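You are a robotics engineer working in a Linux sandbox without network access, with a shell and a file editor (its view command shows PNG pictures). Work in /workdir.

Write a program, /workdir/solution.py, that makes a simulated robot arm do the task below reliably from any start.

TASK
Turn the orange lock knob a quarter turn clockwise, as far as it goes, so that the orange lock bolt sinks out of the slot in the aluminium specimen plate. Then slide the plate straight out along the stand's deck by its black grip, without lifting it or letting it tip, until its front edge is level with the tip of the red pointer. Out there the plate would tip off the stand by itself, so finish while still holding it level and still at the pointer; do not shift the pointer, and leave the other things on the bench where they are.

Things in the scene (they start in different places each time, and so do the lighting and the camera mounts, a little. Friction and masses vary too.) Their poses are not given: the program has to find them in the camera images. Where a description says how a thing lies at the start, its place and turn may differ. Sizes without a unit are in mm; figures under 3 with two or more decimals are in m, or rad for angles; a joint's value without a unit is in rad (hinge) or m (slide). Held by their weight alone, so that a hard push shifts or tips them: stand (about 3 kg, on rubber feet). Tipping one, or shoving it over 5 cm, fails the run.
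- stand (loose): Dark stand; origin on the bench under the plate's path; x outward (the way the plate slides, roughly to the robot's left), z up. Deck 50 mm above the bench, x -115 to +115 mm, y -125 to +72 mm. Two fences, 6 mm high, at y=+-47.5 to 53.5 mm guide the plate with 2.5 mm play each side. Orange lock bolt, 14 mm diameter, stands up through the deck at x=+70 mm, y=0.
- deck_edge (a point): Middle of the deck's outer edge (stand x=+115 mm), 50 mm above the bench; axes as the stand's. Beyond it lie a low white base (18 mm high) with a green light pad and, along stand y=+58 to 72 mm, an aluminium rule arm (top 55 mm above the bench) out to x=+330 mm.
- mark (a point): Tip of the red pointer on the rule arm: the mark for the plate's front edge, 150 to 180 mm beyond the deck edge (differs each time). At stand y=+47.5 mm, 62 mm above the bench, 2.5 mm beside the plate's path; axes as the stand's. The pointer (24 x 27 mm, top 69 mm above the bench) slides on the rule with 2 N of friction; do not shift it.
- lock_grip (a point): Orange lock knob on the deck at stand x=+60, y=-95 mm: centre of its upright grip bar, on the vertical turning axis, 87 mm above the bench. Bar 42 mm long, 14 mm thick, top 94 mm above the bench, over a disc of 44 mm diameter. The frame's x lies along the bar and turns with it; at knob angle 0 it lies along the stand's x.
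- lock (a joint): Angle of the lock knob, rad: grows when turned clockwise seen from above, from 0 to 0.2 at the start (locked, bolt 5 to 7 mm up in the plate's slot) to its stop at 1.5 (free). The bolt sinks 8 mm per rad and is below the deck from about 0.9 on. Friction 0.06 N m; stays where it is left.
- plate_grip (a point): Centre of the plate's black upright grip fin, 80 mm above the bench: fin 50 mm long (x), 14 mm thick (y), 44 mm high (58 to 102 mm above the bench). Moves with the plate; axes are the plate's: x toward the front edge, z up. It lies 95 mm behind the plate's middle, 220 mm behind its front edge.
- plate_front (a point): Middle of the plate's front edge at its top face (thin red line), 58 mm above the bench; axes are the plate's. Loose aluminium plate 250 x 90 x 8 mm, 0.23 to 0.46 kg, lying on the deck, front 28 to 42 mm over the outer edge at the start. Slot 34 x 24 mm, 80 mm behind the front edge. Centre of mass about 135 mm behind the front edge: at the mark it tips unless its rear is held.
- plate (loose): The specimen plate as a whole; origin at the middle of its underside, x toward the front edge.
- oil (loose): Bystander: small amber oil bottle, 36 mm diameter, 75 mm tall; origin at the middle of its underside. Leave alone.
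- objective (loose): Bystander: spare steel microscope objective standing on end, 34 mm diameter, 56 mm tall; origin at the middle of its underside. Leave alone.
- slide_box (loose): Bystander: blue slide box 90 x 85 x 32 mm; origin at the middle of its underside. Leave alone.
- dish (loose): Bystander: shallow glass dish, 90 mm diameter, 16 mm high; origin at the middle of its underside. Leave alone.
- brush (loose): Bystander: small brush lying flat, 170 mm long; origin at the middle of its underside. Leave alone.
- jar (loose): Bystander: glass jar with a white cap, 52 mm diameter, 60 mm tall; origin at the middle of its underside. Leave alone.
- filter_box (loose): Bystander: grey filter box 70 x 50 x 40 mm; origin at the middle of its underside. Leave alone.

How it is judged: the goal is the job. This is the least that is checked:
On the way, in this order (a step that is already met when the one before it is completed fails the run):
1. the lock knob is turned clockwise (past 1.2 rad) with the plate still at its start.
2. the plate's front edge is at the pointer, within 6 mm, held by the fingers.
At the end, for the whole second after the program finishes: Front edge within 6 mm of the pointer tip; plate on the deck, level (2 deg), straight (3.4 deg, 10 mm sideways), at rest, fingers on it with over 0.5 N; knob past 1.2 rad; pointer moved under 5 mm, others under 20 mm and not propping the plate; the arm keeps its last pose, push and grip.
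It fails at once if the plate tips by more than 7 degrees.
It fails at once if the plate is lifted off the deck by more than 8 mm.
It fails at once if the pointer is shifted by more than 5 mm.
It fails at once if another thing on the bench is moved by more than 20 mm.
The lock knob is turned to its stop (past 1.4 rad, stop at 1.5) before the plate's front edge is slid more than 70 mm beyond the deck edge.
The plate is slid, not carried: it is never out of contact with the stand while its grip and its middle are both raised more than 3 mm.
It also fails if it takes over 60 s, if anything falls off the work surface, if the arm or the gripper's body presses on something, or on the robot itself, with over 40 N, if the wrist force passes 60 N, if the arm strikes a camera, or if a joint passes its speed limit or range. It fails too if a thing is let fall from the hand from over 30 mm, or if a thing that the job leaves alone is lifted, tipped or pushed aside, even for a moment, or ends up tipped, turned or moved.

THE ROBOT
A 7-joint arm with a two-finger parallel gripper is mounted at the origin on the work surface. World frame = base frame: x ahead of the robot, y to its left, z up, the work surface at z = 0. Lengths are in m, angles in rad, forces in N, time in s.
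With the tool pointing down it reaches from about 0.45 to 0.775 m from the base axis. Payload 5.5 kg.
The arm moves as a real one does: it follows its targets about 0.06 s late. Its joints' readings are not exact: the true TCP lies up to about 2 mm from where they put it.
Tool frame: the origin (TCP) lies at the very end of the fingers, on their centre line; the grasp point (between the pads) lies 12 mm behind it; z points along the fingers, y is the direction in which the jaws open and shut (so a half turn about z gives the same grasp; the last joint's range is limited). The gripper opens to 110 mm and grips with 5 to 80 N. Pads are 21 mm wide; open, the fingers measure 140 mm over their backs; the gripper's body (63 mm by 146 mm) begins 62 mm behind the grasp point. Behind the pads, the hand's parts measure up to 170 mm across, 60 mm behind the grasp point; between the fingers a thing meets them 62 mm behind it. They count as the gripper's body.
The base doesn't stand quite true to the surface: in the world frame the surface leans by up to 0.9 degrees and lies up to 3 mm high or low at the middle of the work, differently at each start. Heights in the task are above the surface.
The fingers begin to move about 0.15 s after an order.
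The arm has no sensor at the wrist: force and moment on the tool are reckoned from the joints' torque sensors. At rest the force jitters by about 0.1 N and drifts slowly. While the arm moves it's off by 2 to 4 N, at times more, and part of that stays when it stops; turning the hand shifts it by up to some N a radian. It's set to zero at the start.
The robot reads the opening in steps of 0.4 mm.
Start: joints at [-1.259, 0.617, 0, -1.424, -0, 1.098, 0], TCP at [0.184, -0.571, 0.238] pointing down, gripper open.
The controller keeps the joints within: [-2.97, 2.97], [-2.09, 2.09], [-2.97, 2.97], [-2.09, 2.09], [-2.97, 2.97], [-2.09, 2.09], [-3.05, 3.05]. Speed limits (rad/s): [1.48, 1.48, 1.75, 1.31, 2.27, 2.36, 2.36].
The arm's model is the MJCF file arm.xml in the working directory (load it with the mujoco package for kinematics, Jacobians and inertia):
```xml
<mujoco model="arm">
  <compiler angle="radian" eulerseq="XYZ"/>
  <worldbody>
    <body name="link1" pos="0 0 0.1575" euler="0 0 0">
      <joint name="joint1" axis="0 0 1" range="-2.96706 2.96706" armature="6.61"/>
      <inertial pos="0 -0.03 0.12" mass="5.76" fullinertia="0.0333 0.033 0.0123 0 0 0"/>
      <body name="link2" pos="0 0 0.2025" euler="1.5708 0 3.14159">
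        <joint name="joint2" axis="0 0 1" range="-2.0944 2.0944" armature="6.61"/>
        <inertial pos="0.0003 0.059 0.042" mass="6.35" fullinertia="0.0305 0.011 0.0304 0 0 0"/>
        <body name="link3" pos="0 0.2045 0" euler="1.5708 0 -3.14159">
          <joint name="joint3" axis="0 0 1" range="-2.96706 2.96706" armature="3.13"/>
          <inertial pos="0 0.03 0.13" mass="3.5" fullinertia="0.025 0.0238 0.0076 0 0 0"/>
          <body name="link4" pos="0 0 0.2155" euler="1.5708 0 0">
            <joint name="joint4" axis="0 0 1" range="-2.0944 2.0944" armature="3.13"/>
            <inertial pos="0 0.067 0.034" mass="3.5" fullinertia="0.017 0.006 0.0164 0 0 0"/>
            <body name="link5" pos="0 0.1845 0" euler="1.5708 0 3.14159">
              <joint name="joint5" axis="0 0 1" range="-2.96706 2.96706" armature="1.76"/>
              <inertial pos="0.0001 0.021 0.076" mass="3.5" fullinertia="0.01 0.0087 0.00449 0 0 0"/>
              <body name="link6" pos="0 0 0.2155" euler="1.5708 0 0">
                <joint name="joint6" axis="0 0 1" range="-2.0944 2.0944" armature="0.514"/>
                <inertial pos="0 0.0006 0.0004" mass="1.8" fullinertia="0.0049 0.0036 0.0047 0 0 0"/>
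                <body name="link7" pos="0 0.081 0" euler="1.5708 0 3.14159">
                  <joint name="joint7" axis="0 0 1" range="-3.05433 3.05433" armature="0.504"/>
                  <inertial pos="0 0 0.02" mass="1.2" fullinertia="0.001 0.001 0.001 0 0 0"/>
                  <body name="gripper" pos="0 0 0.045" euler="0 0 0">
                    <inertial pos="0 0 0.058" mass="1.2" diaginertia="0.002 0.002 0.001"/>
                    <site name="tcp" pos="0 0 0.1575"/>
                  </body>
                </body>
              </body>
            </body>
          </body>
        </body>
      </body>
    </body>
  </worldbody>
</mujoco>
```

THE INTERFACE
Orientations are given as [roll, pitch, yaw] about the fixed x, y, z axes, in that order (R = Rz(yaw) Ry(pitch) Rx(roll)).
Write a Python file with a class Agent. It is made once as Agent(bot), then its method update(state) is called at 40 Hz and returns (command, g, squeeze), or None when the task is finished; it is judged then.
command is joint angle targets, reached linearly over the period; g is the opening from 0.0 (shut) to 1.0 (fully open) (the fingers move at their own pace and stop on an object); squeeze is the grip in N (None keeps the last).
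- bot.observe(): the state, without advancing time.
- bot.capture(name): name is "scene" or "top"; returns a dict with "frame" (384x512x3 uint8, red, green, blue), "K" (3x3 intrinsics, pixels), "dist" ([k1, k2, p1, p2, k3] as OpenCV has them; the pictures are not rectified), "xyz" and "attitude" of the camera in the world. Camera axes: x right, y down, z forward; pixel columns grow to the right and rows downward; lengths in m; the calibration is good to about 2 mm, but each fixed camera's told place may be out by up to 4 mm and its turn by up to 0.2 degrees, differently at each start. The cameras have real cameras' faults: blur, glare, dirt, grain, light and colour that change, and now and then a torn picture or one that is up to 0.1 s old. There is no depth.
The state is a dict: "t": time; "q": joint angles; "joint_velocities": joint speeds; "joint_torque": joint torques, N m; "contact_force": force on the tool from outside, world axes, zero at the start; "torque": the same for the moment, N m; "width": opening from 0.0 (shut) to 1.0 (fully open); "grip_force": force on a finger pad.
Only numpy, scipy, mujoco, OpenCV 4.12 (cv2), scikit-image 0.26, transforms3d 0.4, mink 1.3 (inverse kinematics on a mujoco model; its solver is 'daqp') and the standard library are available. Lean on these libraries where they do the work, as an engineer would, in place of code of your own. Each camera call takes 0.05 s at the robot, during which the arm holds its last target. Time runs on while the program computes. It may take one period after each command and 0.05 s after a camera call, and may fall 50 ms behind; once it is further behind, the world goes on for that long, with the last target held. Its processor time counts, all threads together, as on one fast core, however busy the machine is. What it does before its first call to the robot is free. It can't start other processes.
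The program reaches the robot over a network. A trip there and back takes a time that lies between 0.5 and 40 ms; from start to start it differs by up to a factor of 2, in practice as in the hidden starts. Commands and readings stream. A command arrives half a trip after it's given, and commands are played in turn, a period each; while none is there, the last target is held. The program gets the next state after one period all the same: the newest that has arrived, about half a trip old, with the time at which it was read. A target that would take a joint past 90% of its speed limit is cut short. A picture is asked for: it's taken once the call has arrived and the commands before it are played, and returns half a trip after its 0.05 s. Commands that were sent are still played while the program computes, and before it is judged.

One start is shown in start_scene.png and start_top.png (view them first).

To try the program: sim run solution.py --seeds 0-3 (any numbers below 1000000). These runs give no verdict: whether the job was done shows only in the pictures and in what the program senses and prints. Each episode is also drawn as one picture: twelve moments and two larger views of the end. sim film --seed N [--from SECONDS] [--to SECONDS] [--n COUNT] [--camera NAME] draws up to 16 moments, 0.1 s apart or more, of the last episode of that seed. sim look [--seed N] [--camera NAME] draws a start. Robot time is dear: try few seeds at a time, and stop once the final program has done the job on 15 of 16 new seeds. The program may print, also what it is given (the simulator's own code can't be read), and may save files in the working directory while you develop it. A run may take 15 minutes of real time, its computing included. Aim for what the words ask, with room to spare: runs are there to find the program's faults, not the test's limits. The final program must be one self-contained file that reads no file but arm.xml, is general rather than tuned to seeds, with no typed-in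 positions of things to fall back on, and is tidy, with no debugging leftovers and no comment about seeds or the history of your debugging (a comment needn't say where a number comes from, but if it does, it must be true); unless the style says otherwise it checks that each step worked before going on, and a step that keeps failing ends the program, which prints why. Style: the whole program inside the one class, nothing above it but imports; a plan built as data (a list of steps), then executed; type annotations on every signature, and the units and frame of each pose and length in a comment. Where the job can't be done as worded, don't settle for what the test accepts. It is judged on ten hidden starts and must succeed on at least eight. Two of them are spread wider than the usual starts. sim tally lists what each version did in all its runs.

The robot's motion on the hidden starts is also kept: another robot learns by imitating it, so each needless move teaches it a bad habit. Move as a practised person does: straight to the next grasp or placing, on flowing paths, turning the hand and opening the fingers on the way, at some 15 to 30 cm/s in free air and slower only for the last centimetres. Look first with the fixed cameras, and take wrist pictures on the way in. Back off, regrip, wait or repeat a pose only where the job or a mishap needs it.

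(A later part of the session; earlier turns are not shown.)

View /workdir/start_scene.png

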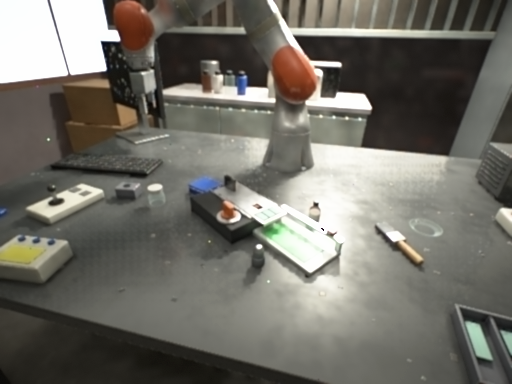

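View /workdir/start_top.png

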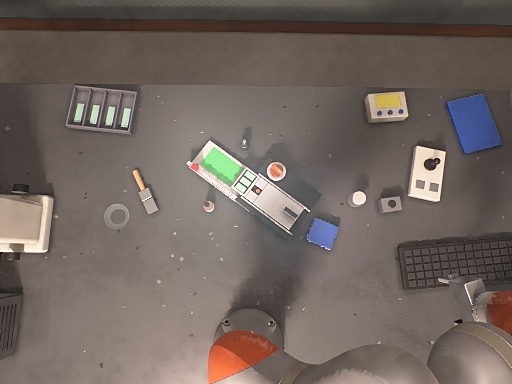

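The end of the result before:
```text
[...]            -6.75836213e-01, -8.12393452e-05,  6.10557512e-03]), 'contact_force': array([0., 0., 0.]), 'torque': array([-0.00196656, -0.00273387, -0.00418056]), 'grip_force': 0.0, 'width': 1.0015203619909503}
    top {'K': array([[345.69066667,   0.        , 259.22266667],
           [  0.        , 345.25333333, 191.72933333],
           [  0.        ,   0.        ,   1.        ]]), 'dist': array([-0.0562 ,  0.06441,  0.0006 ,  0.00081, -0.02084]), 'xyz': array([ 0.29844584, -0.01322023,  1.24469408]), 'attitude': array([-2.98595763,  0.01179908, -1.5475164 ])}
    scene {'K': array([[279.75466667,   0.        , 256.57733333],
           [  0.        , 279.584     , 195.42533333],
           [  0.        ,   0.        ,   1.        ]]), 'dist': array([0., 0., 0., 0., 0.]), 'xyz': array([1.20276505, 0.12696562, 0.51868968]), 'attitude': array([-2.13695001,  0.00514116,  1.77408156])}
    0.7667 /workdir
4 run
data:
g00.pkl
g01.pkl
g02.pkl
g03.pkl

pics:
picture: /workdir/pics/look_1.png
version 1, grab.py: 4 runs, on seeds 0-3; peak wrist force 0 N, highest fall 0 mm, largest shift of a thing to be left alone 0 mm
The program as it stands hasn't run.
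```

```bash
cd /workdir; cat > view.py <<'E'
import pickle,sys,cv2,numpy as np
from scipy.spatial.transform import Rotation as Ro
def proj(c,P):
    R=Ro.from_euler('xyz',c['attitude']).as_matrix()
    Q=(np.asarray(P,float).reshape(-1,3)-c['xyz'])@R
    return cv2.projectPoints(Q,np.zeros(3),np.zeros(3),c['K'],c['dist'])[0].reshape(-1,2)
if __name__=='__main__':
  for name in ['top','scene']:
    T=[]
    for k in range(4):
        d=pickle.load(open(f'data/g{k:02d}.pkl','rb'))
        im=np.median([c['frame'] for c in d[name]],0).astype(np.uint8)
        u,v=proj(d[name][0],[0.58,0.0,0.05])[0].astype(int)
        T.append(cv2.resize(im[v-70:v+70,u-100:u+100],None,fx=5,fy=5,interpolation=cv2.INTER_CUBIC))
    cv2.imwrite(f'pics/{name}.png',np.vstack([np.hstack(T[:2]),np.hstack(T[2:])])[...,::-1])
E
python view.py
```

View /workdir/pics/top.png

View /workdir/pics/scene.png

View /workdir/pics/look_1.png

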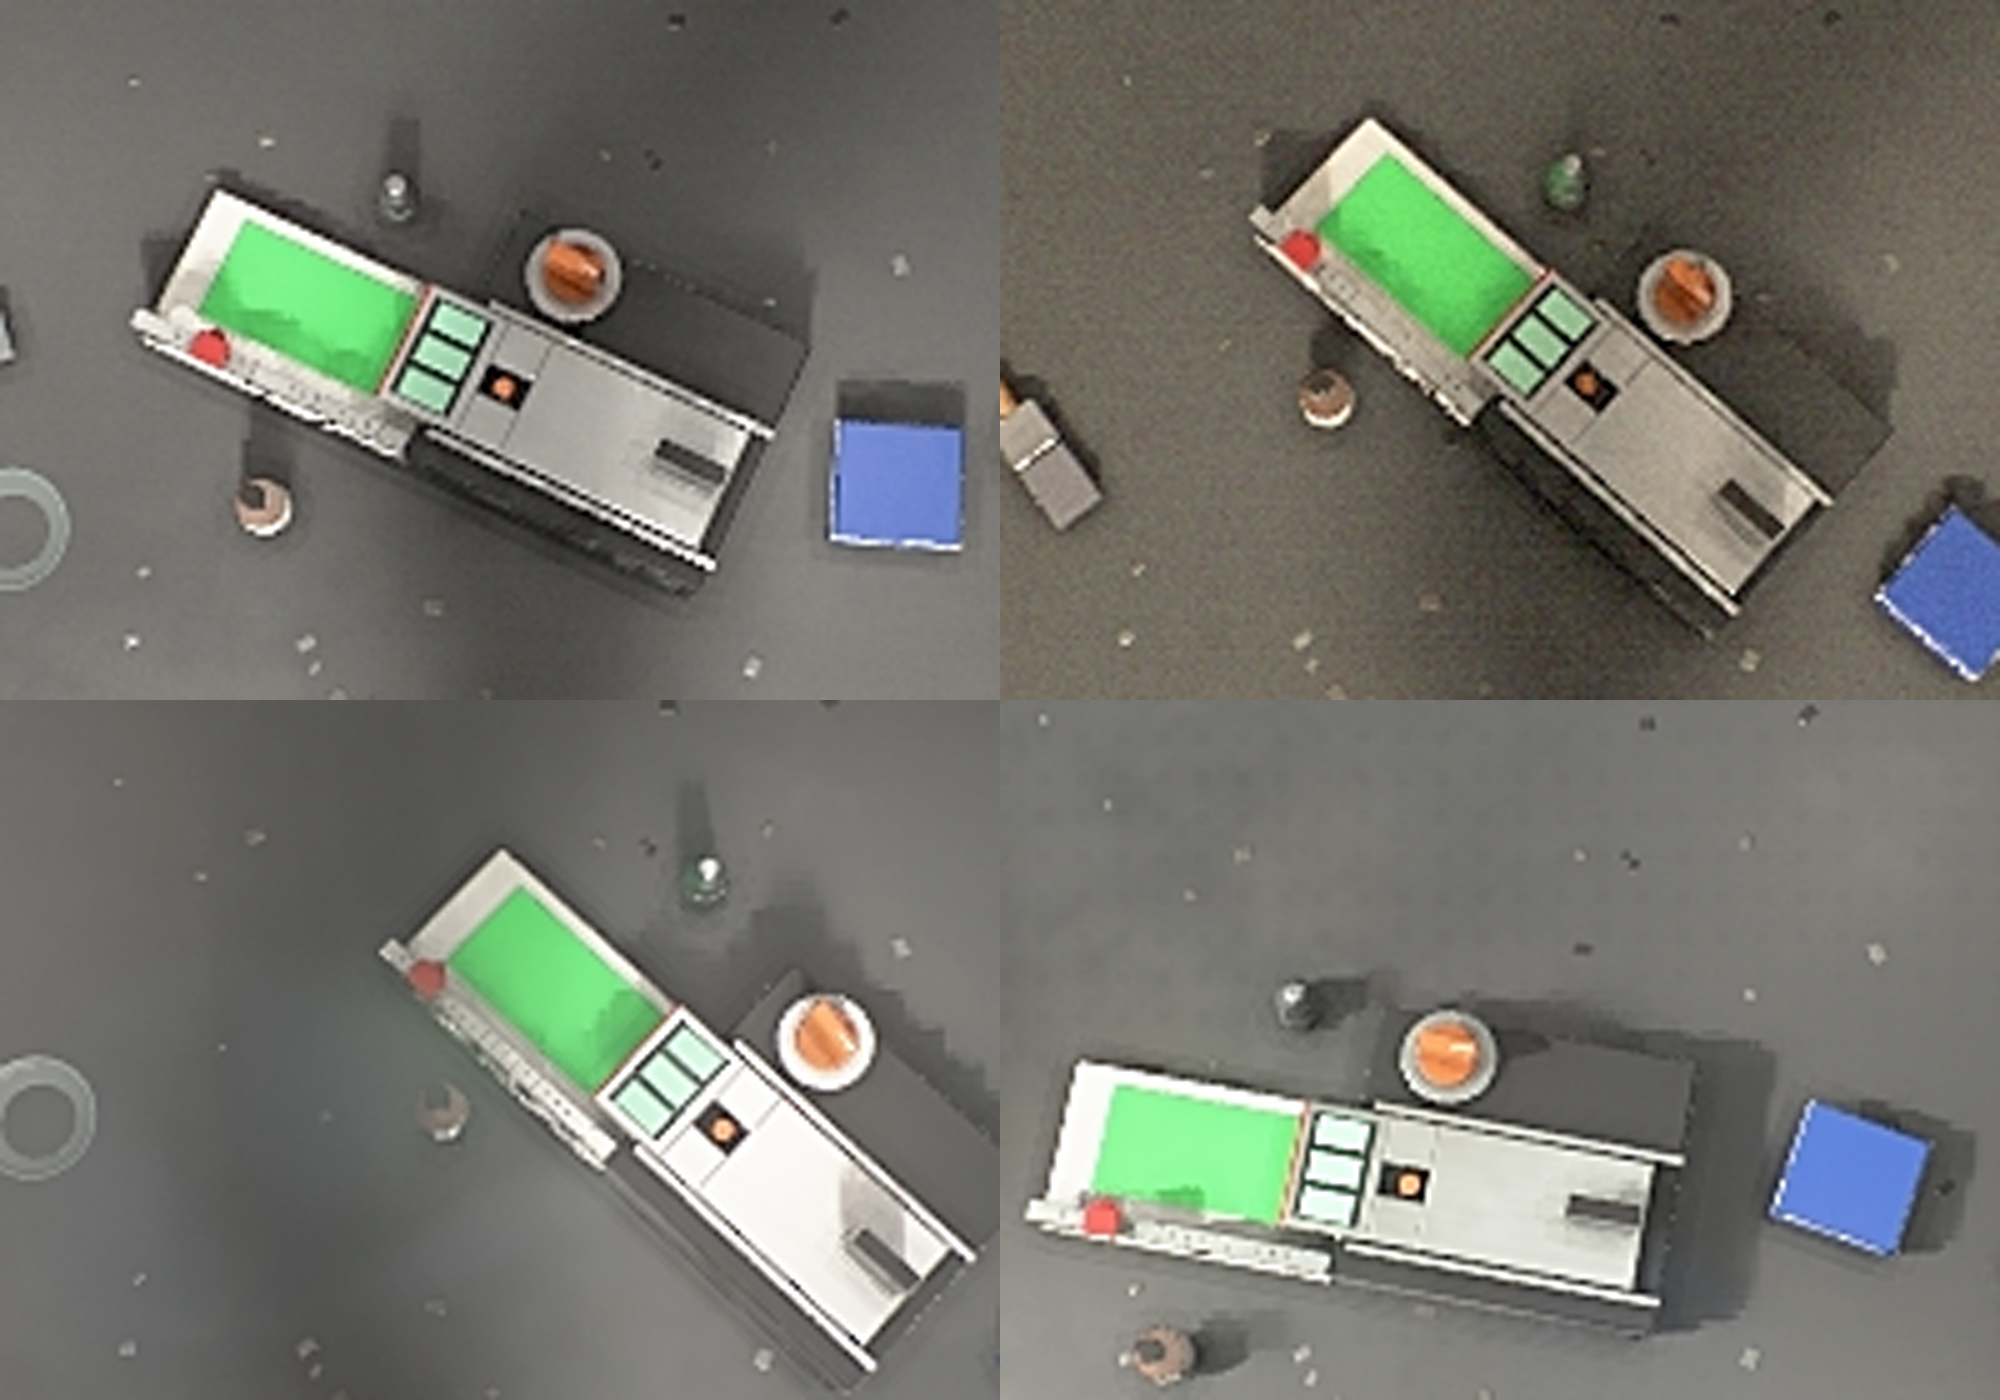

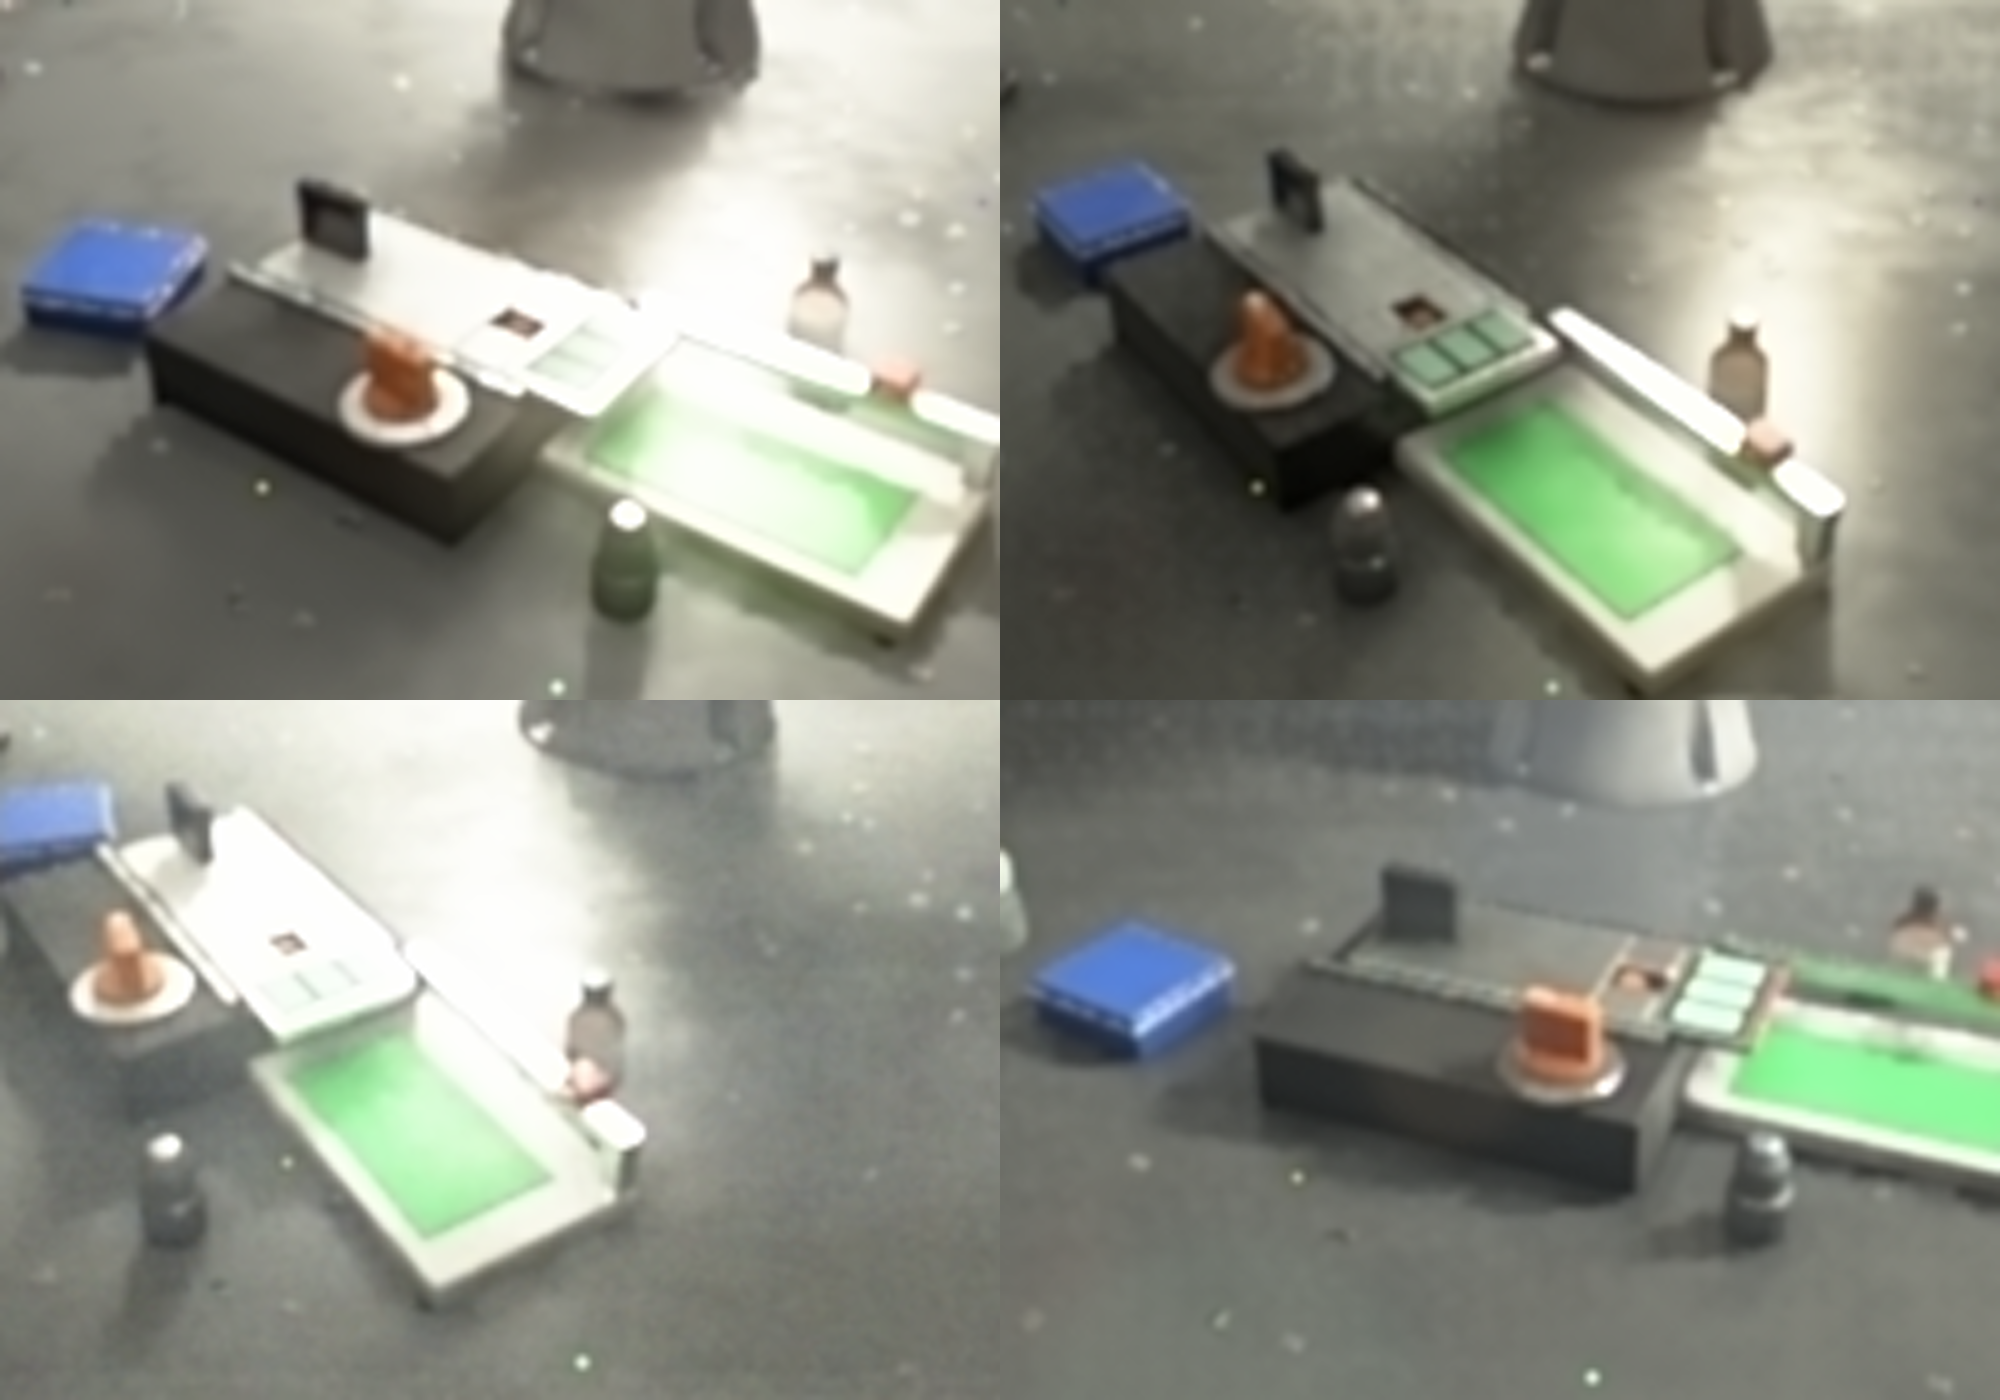

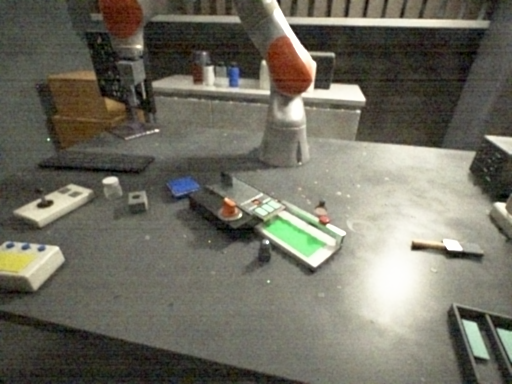

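```bash
cd /workdir; cat > rect.py <<'E'
import pickle,sys,cv2,numpy as np,glob
from scipy.spatial.transform import Rotation as Ro
from view import proj
def back(c,uv,z):
    R=Ro.from_euler('xyz',c['attitude']).as_matrix()
    n=cv2.undistortPoints(np.array(uv,float).reshape(-1,1,2),c['K'],c['dist']).reshape(-1,2)
    d=np.c_[n,np.ones(len(n))]@R.T
    return c['xyz']+d*((z-c['xyz'][2])/d[:,2])[:,None]
def rect(c,im,pose,z,xr=(-.14,.35),yr=(-.14,.09),s=.00025):
    X,Y=np.meshgrid(np.arange(xr[0],xr[1],s),np.arange(yr[1],yr[0],-s))
    cs,sn=np.cos(pose[2]),np.sin(pose[2])
    P=np.stack([pose[0]+cs*X-sn*Y,pose[1]+sn*X+cs*Y,np.full_like(X,z)],-1)
    uv=proj(c,P).reshape(*X.shape,2).astype(np.float32)
    return cv2.remap(im,uv[...,0],uv[...,1],cv2.INTER_CUBIC)
if __name__=='__main__':
  T=[]
  for k in range(4):
    d=pickle.load(open(f'data/g{k:02d}.pkl','rb')); c=d['top'][0]
    im=np.mean([c['frame'] for c in d['top']],0).astype(np.uint8)
    f=im.astype(float)
    g=(f[...,1]-np.maximum(f[...,0],f[...,2]))>50
    n,l,st,ce=cv2.connectedComponentsWithStats(g.astype(np.uint8)); i=1+st[1:,4].argmax()
    pad=back(c,ce[i],.018)[0]
    o=(f[...,0]-np.maximum(f[...,1],f[...,2]))>45
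    n,l,st,ce=cv2.connectedComponentsWithStats(o.astype(np.uint8))
    L=[]
    for i in range(1,n):
        p=back(c,ce[i],.06)[0]
        if np.linalg.norm(p-pad)<.25: print(k,st[i,4],p.round(4),f[l==i].mean(0).round()); L.append((st[i,4],ce[i],f[l==i].mean(0)))
    kn=back(c,max(L,key=lambda a:a[0])[1],.075)[0]
    bo=[back(c,a[1],.056)[0] for a in L if a[0]>6]
    bo=min(bo,key=lambda p:abs(np.linalg.norm((p-kn)[:2])-.0955))
    yaw=np.arctan2(*(pad-bo)[1::-1])
    pose=[bo[0]-.07*np.cos(yaw),bo[1]-.07*np.sin(yaw),yaw]; print(pose,np.degrees(yaw))
    r=rect(c,im,pose,.056,s=.0005)
    for x in np.arange(-.1,.35,.05): cv2.line(r,(int((x+.14)/.0005),0),(int((x+.14)/.0005),12),(255,255,0))
    T.append(r)
    print('frame diffs',[round(np.abs(c['frame']-f).mean(),1) for c in d['top']])
  cv2.imwrite('pics/rect.png',np.vstack([np.hstack(T[:2]),np.hstack(T[2:])])[...,::-1])
E
python rect.py
for s in $(seq 100 123); do sim look --seed $s --camera top; done | tail -3; ls pics
```

View /workdir/pics/rect.png

```text
0 100 [ 0.6397 -0.0465  0.06  ] [160.  92.  59.]
0 49 [0.5782 0.2071 0.06  ] [197.  92.  88.]
0 10 [ 5.541e-01 -2.000e-04  6.000e-02] [208. 142. 110.]
[np.float64(0.5259820121426724), np.float64(-0.06387796476209784), np.float64(1.143804497038767)] 65.53517026840522
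frame diffs [np.float64(2.1), np.float64(2.1), np.float64(2.2), np.float64(2.1), np.float64(2.1), np.float64(2.1)]
1 55 [0.6526 0.1456 0.06  ] [191.  91.  79.]
1 99 [ 0.6278 -0.1267  0.06  ] [147.  83.  48.]
1 7 [ 0.5593 -0.0584  0.06  ] [151.  96.  61.]
[np.float64(0.5142010822275855), np.float64(-0.11144792138769229), np.float64(0.8549495106542867)] 48.984998657265635
frame diffs [np.float64(7.0), np.float64(6.9), np.float64(6.9), np.float64(6.9), np.float64(7.0), np.float64(7.1)]
2 24 [0.632  0.0546 0.06  ] [156.  97.  89.]
2 113 [ 0.5865 -0.2211  0.06  ] [226. 156. 112.]
2 11 [ 0.5225 -0.1499  0.06  ] [244. 191. 153.]
[np.float64(0.47479580479353745), np.float64(-0.20086308544789686), np.float64(0.8068047549793405)] 46.226507351402695
frame diffs [np.float64(0.9), np.float64(0.6), np.float64(0.8), np.float64(0.6), np.float64(0.6), np.float64(0.8)]
3 109 [0.5774 0.0397 0.06  ] [230. 152. 101.]
3 8 [0.4853 0.0647 0.06  ] [251. 198. 150.]
3 50 [0.4659 0.281  0.06  ] [224. 121. 112.]
[np.float64(0.4721553547112421), np.float64(-0.0037131757000931215), np.float64(1.3732139875482967)] 78.67936585484779
frame diffs [np.float64(0.8), np.float64(0.8), np.float64(0.8), np.float64(0.8), np.float64(0.7), np.float64(0.8)]
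picture: /workdir/pics/look_23.png
picture: /workdir/pics/look_24.png
picture: /workdir/pics/look_25.png
look_1.png
look_10.png
look_11.png
look_12.png
look_13.png
look_14.png
look_15.png
look_16.png
look_17.png
look_18.png
look_19.png
look_2.png
look_20.png
look_21.png
look_22.png
look_23.png
look_24.png
look_25.png
look_3.png
look_4.png
look_5.png
look_6.png
look_7.png
look_8.png
look_9.png
rect.png
scene.png
top.png
```

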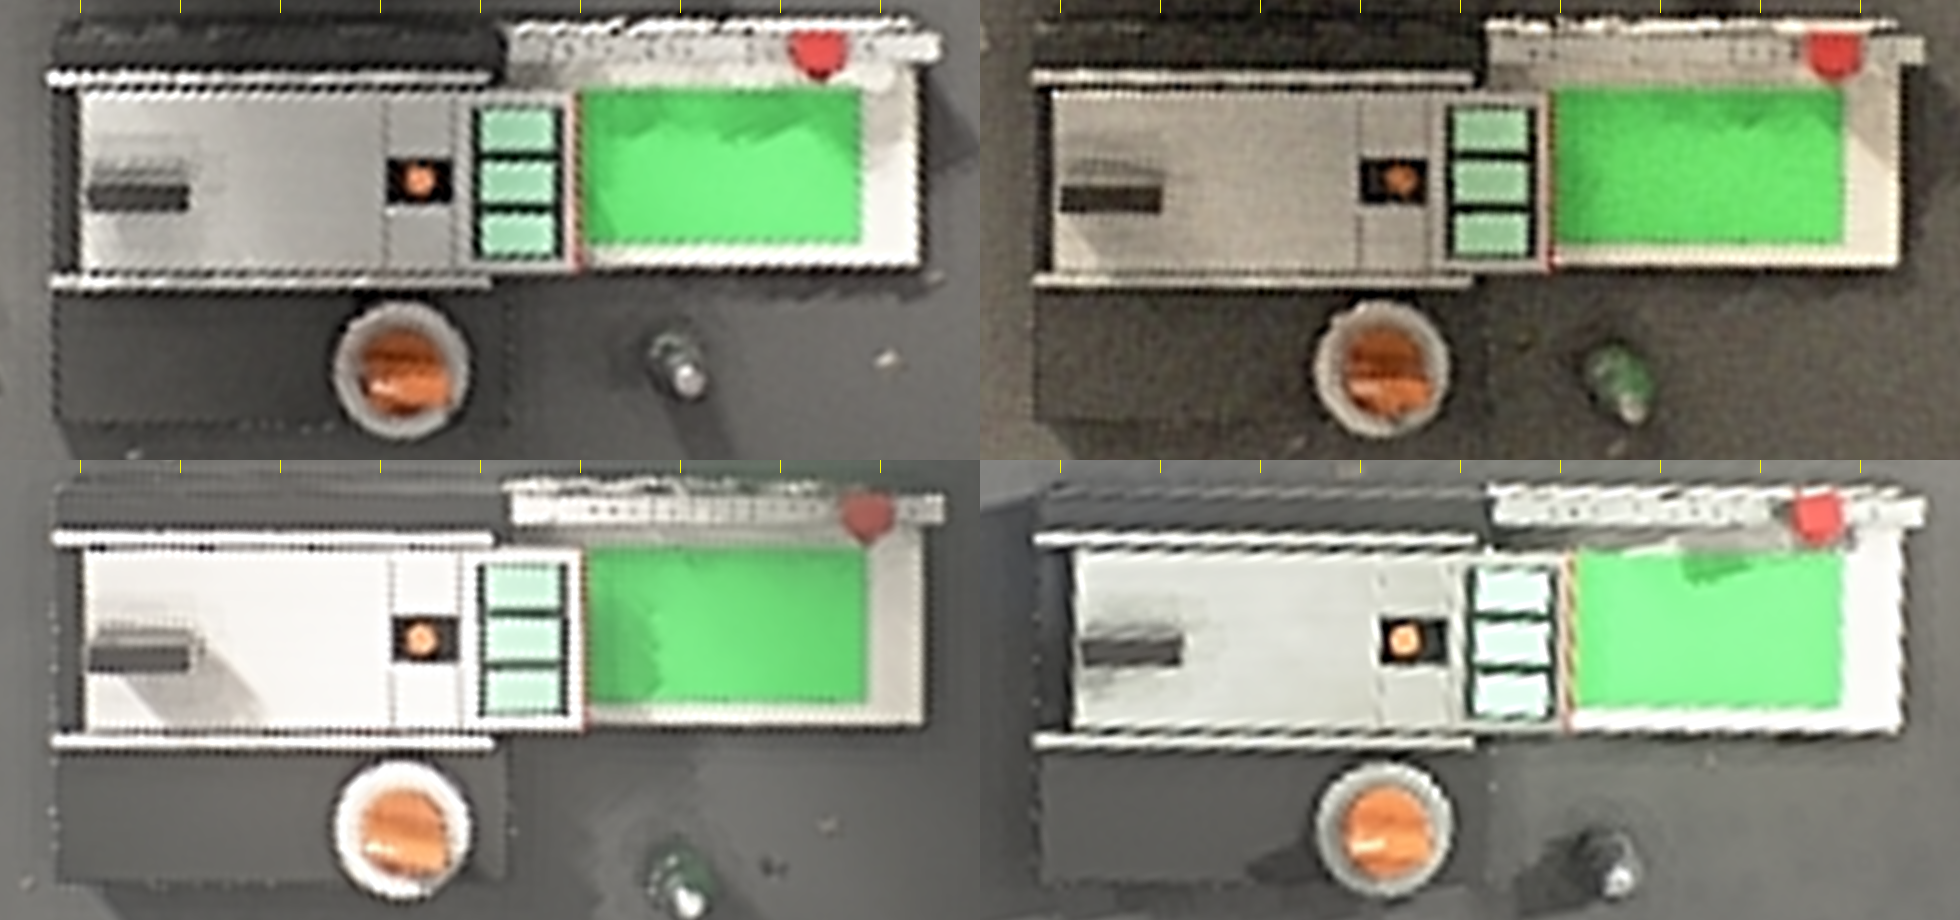

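```bash
cd /workdir; mkdir -p looks; for i in $(seq 2 25); do mv pics/look_$i.png looks/s$((98+i)).png; done; python -c "
import cv2,numpy as np
I=[cv2.imread(f'looks/s{s}.png') for s in range(100,124)]; print(I[0].shape)
I=[cv2.resize(i[100:280,150:370],None,fx=1.5,fy=1.5,interpolation=cv2.INTER_CUBIC) for i in I]
cv2.imwrite('pics/m.png',np.vstack([np.hstack(I[r*6:r*6+6]) for r in range(4)]))"
```

View /workdir/pics/m.png

```text
(384, 512, 3)
```

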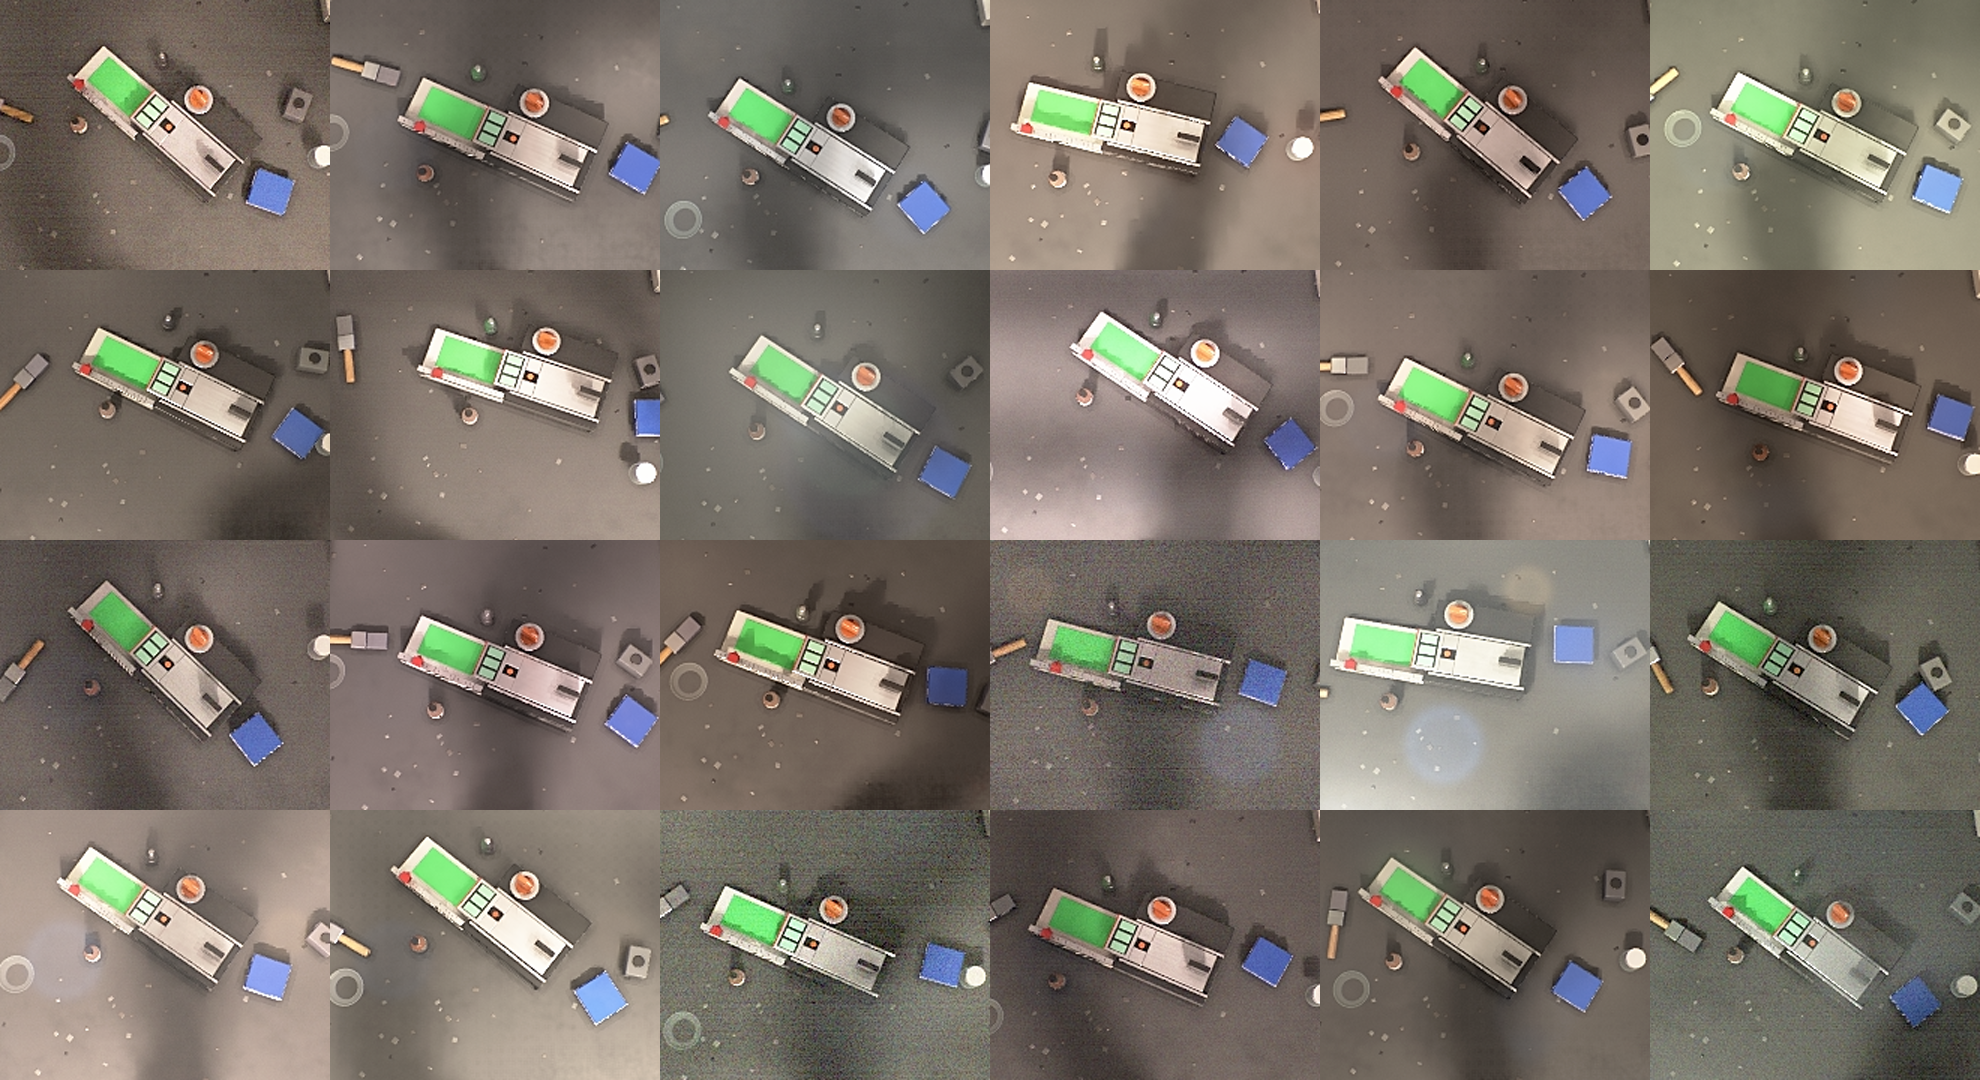

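```bash
cd /workdir; cat > proto.py <<'E'
import pickle,cv2,numpy as np,glob
from scipy.optimize import minimize
from scipy.ndimage import map_coordinates as mc
from view import proj
from rect import back,rect
def load():
    out=[]
    for f in sorted(glob.glob('data/g*.pkl')):
        d=pickle.load(open(f,'rb')); c=dict(d['top'][0]); c['frame']=np.median([x['frame'] for x in d['top'][:3]],0).astype(np.float32); out.append((f,c))
    for f in sorted(glob.glob('looks/*.png')):
        c=dict(out[0][1]); c['xyz']=np.array([.305,-.013,1.24]); c['attitude']=np.array([-2.978,0,-1.567]); c['frame']=cv2.imread(f)[...,::-1].astype(np.float32); out.append((f,c))
    return out
def line(a,b,z,n):
    a,b=np.array(a),np.array(b);k=int(np.linalg.norm(b-a)/3)+1
    return np.c_[np.linspace(a,b,k),np.full(k,z),np.tile(n,(k,1))]
def ring(c,r,z):
    t=np.linspace(0,2*np.pi,int(r*2),endpoint=False);n=np.c_[np.cos(t),np.sin(t)]
    return np.c_[c+r*n,np.full(len(t),z),-n]
def score(c,g,O,p,d):
    cs,sn=np.cos(p[2]),np.sin(p[2]);R=np.array([[cs,-sn],[sn,cs]])
    v=[]
    for s in(1,-1):
        P=np.c_[(O[:,:2]+s*d*O[:,3:])@R.T/1000+p[:2],O[:,2]/1000]
        v.append(mc(g,proj(c,P).T[::-1],order=1))
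    return (v[0]-v[1]).mean()
def fit(c,g,O,p):
    S=np.array([.001,.001,.01])
    for d in (4,2):
        r=minimize(lambda u:-score(c,g,O,p+u*S,d),np.zeros(3),method='Nelder-Mead',options=dict(initial_simplex=np.r_[np.zeros((1,3)),np.eye(3)],xatol=.03,fatol=1))
        p=p+r.x*S
    return p,-r.fun
def stand(c,r=34):
    f=cv2.GaussianBlur(c['frame'],(0,0),1); f=f/np.median(f,(0,1))*100
    n,l,st,ce=cv2.connectedComponentsWithStats(((f[...,1]-np.maximum(f[...,0],f[...,2]))>40).astype(np.uint8)); pad=back(c,ce[1+st[1:,4].argmax()],.018)[0]
    n,l,st,ce=cv2.connectedComponentsWithStats(((f[...,0]-np.maximum(f[...,1],f[...,2]))>30).astype(np.uint8))
    ks=[(st[i,4],back(c,ce[i],.075)[0]) for i in range(1,n)]
    kn=max([k for k in ks if abs(np.linalg.norm((k[1]-pad)[:2])-.186)<.02],key=lambda k:k[0])[1]
    yaw=np.arctan2(*(pad-kn)[1::-1])-np.arctan2(95,160)
    cs,sn=np.cos(yaw),np.sin(yaw)
    p0=np.r_[kn[:2]-np.array([[cs,-sn],[sn,cs]])@[.06,-.095],yaw]
    O=np.r_[line((-110,53.5),(100,53.5),56,(0,-1)),line((-110,-53.5),(100,-53.5),56,(0,1)),ring((60,-95),r,51)]
    g=c['frame'].mean(2)
    p,s=fit(c,g,O,p0)
    cs,sn=np.cos(p[2]),np.sin(p[2]);R=np.array([[cs,-sn],[sn,cs]])
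    return p,s,(pad[:2]-p[:2])@R*1000,(kn[:2]-p[:2])@R*1000
if __name__=='__main__':
    A={18:[],56:[]}
    for f,c in load():
        p,s,pad,kn=stand(c); print(f,p.round(4),round(s),pad.round(1),kn.round(1))
        for z in A: A[z].append(rect(c,c['frame'],p,z/1000,s=.0005))
    T=[]
    for z in A:
        m=np.mean(A[z],0); r=cv2.resize(m,None,fx=2,fy=2).clip(0,255).astype(np.uint8)
        for x in np.arange(-130,350,10): cv2.line(r,(int((x+140)*4),0),(int((x+140)*4),30 if x%50==0 else 12),(255,255,0))
        for y in np.arange(-130,90,10): cv2.line(r,(0,int((90-y)*4)),(30 if y%50==0 else 12,int((90-y)*4)),(255,255,0))
        T.append(r)
    cv2.imwrite('pics/mean.png',np.vstack(T)[...,::-1])
E
python proto.py
```

View /workdir/pics/mean.png

```text
data/g00.pkl [ 0.5263 -0.063   1.1435] 112 [228.1   0.5] [ 59.6 -92.1]
data/g01.pkl [ 0.5152 -0.1095  0.8488] 105 [226.2   0.9] [ 59.1 -91.2]
data/g02.pkl [ 0.4776 -0.1928  0.7347] 65 [221.9  12.4] [ 61.  -89.8]
data/g03.pkl [0.4701 0.0067 1.2969] 57 [221.8  13.3] [ 59.4 -91.6]
looks/s100.png [ 0.4841 -0.0655  0.7678] 66 [223.1  14.6] [ 59.  -91.5]
looks/s101.png [ 0.472  -0.1195  1.1372] 89 [233.7   1.6] [ 60.6 -92.4]
looks/s102.png [ 0.4385 -0.0417  0.9264] 55 [221.6  12.5] [ 58.5 -91.3]
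looks/s103.png [ 0.5151 -0.0144  1.3243] 120 [227.4   1.9] [ 57.6 -87.7]
looks/s104.png [ 0.4797 -0.0618  0.8677] 106 [234.6   0.8] [ 59.7 -93. ]
looks/s105.png [ 0.4723 -0.0954  1.0906] 108 [229.1   3.3] [ 60.5 -93.1]
looks/s106.png [ 0.5187 -0.1178  1.1113] 123 [224.5  -0.9] [ 60.3 -90. ]
looks/s107.png [ 0.5544 -0.1616  1.2447] 142 [223.    1.3] [ 60.2 -89.2]
looks/s108.png [ 0.4631 -0.1056  0.9818] 83 [231.2   0.4] [ 60.4 -91.3]
looks/s109.png [ 0.5098 -0.1102  0.8793] 11 [218.8   5.1] [ 62.5 -96. ]
looks/s110.png [ 0.4387 -0.0898  1.1047] 123 [224.7   0.9] [ 60.  -91.9]
looks/s111.png [ 0.4789 -0.1055  1.1319] 63 [221.2  13.4] [ 60.1 -90.1]
looks/s112.png [ 0.4855 -0.0694  0.7995] 117 [232.    0.7] [ 58.7 -91.4]
looks/s113.png [ 0.4897 -0.1131  1.1728] 132 [ 2.255e+02 -1.000e-01] [ 60.2 -91.1]
looks/s114.png [ 0.5064 -0.0929  1.2077] 83 [231.3  -1.6] [ 59.5 -93.1]
looks/s115.png [ 0.5189 -0.0606  1.3036] 69 [231.8   0.8] [ 60.3 -92.6]
looks/s116.png [0.5478 0.0081 1.3875] 70 [228.1   3.1] [ 59.9 -89.3]
looks/s117.png [ 0.4839 -0.0241  0.958 ] 51 [224.7  12.2] [ 58.3 -91. ]
looks/s118.png [ 0.5304 -0.0672  0.9583] 104 [228.7   2.1] [ 58.9 -91.4]
looks/s119.png [ 0.5389 -0.068   0.8845] 92 [230.5   2.1] [ 58.6 -91.7]
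looks/s120.png [ 0.4813 -0.0418  1.0843] 62 [223.2  12.7] [ 58.3 -90.8]
looks/s121.png [ 0.4807 -0.0468  1.1655] 136 [227.7   0.5] [ 59.5 -90.7]
looks/s122.png [ 0.5073 -0.0202  0.9664] 109 [230.9  -0.5] [ 59.3 -90.4]
looks/s123.png [ 0.4704 -0.062   0.913 ] 89 [230.1  -0.8] [ 59.6 -89.9]
```

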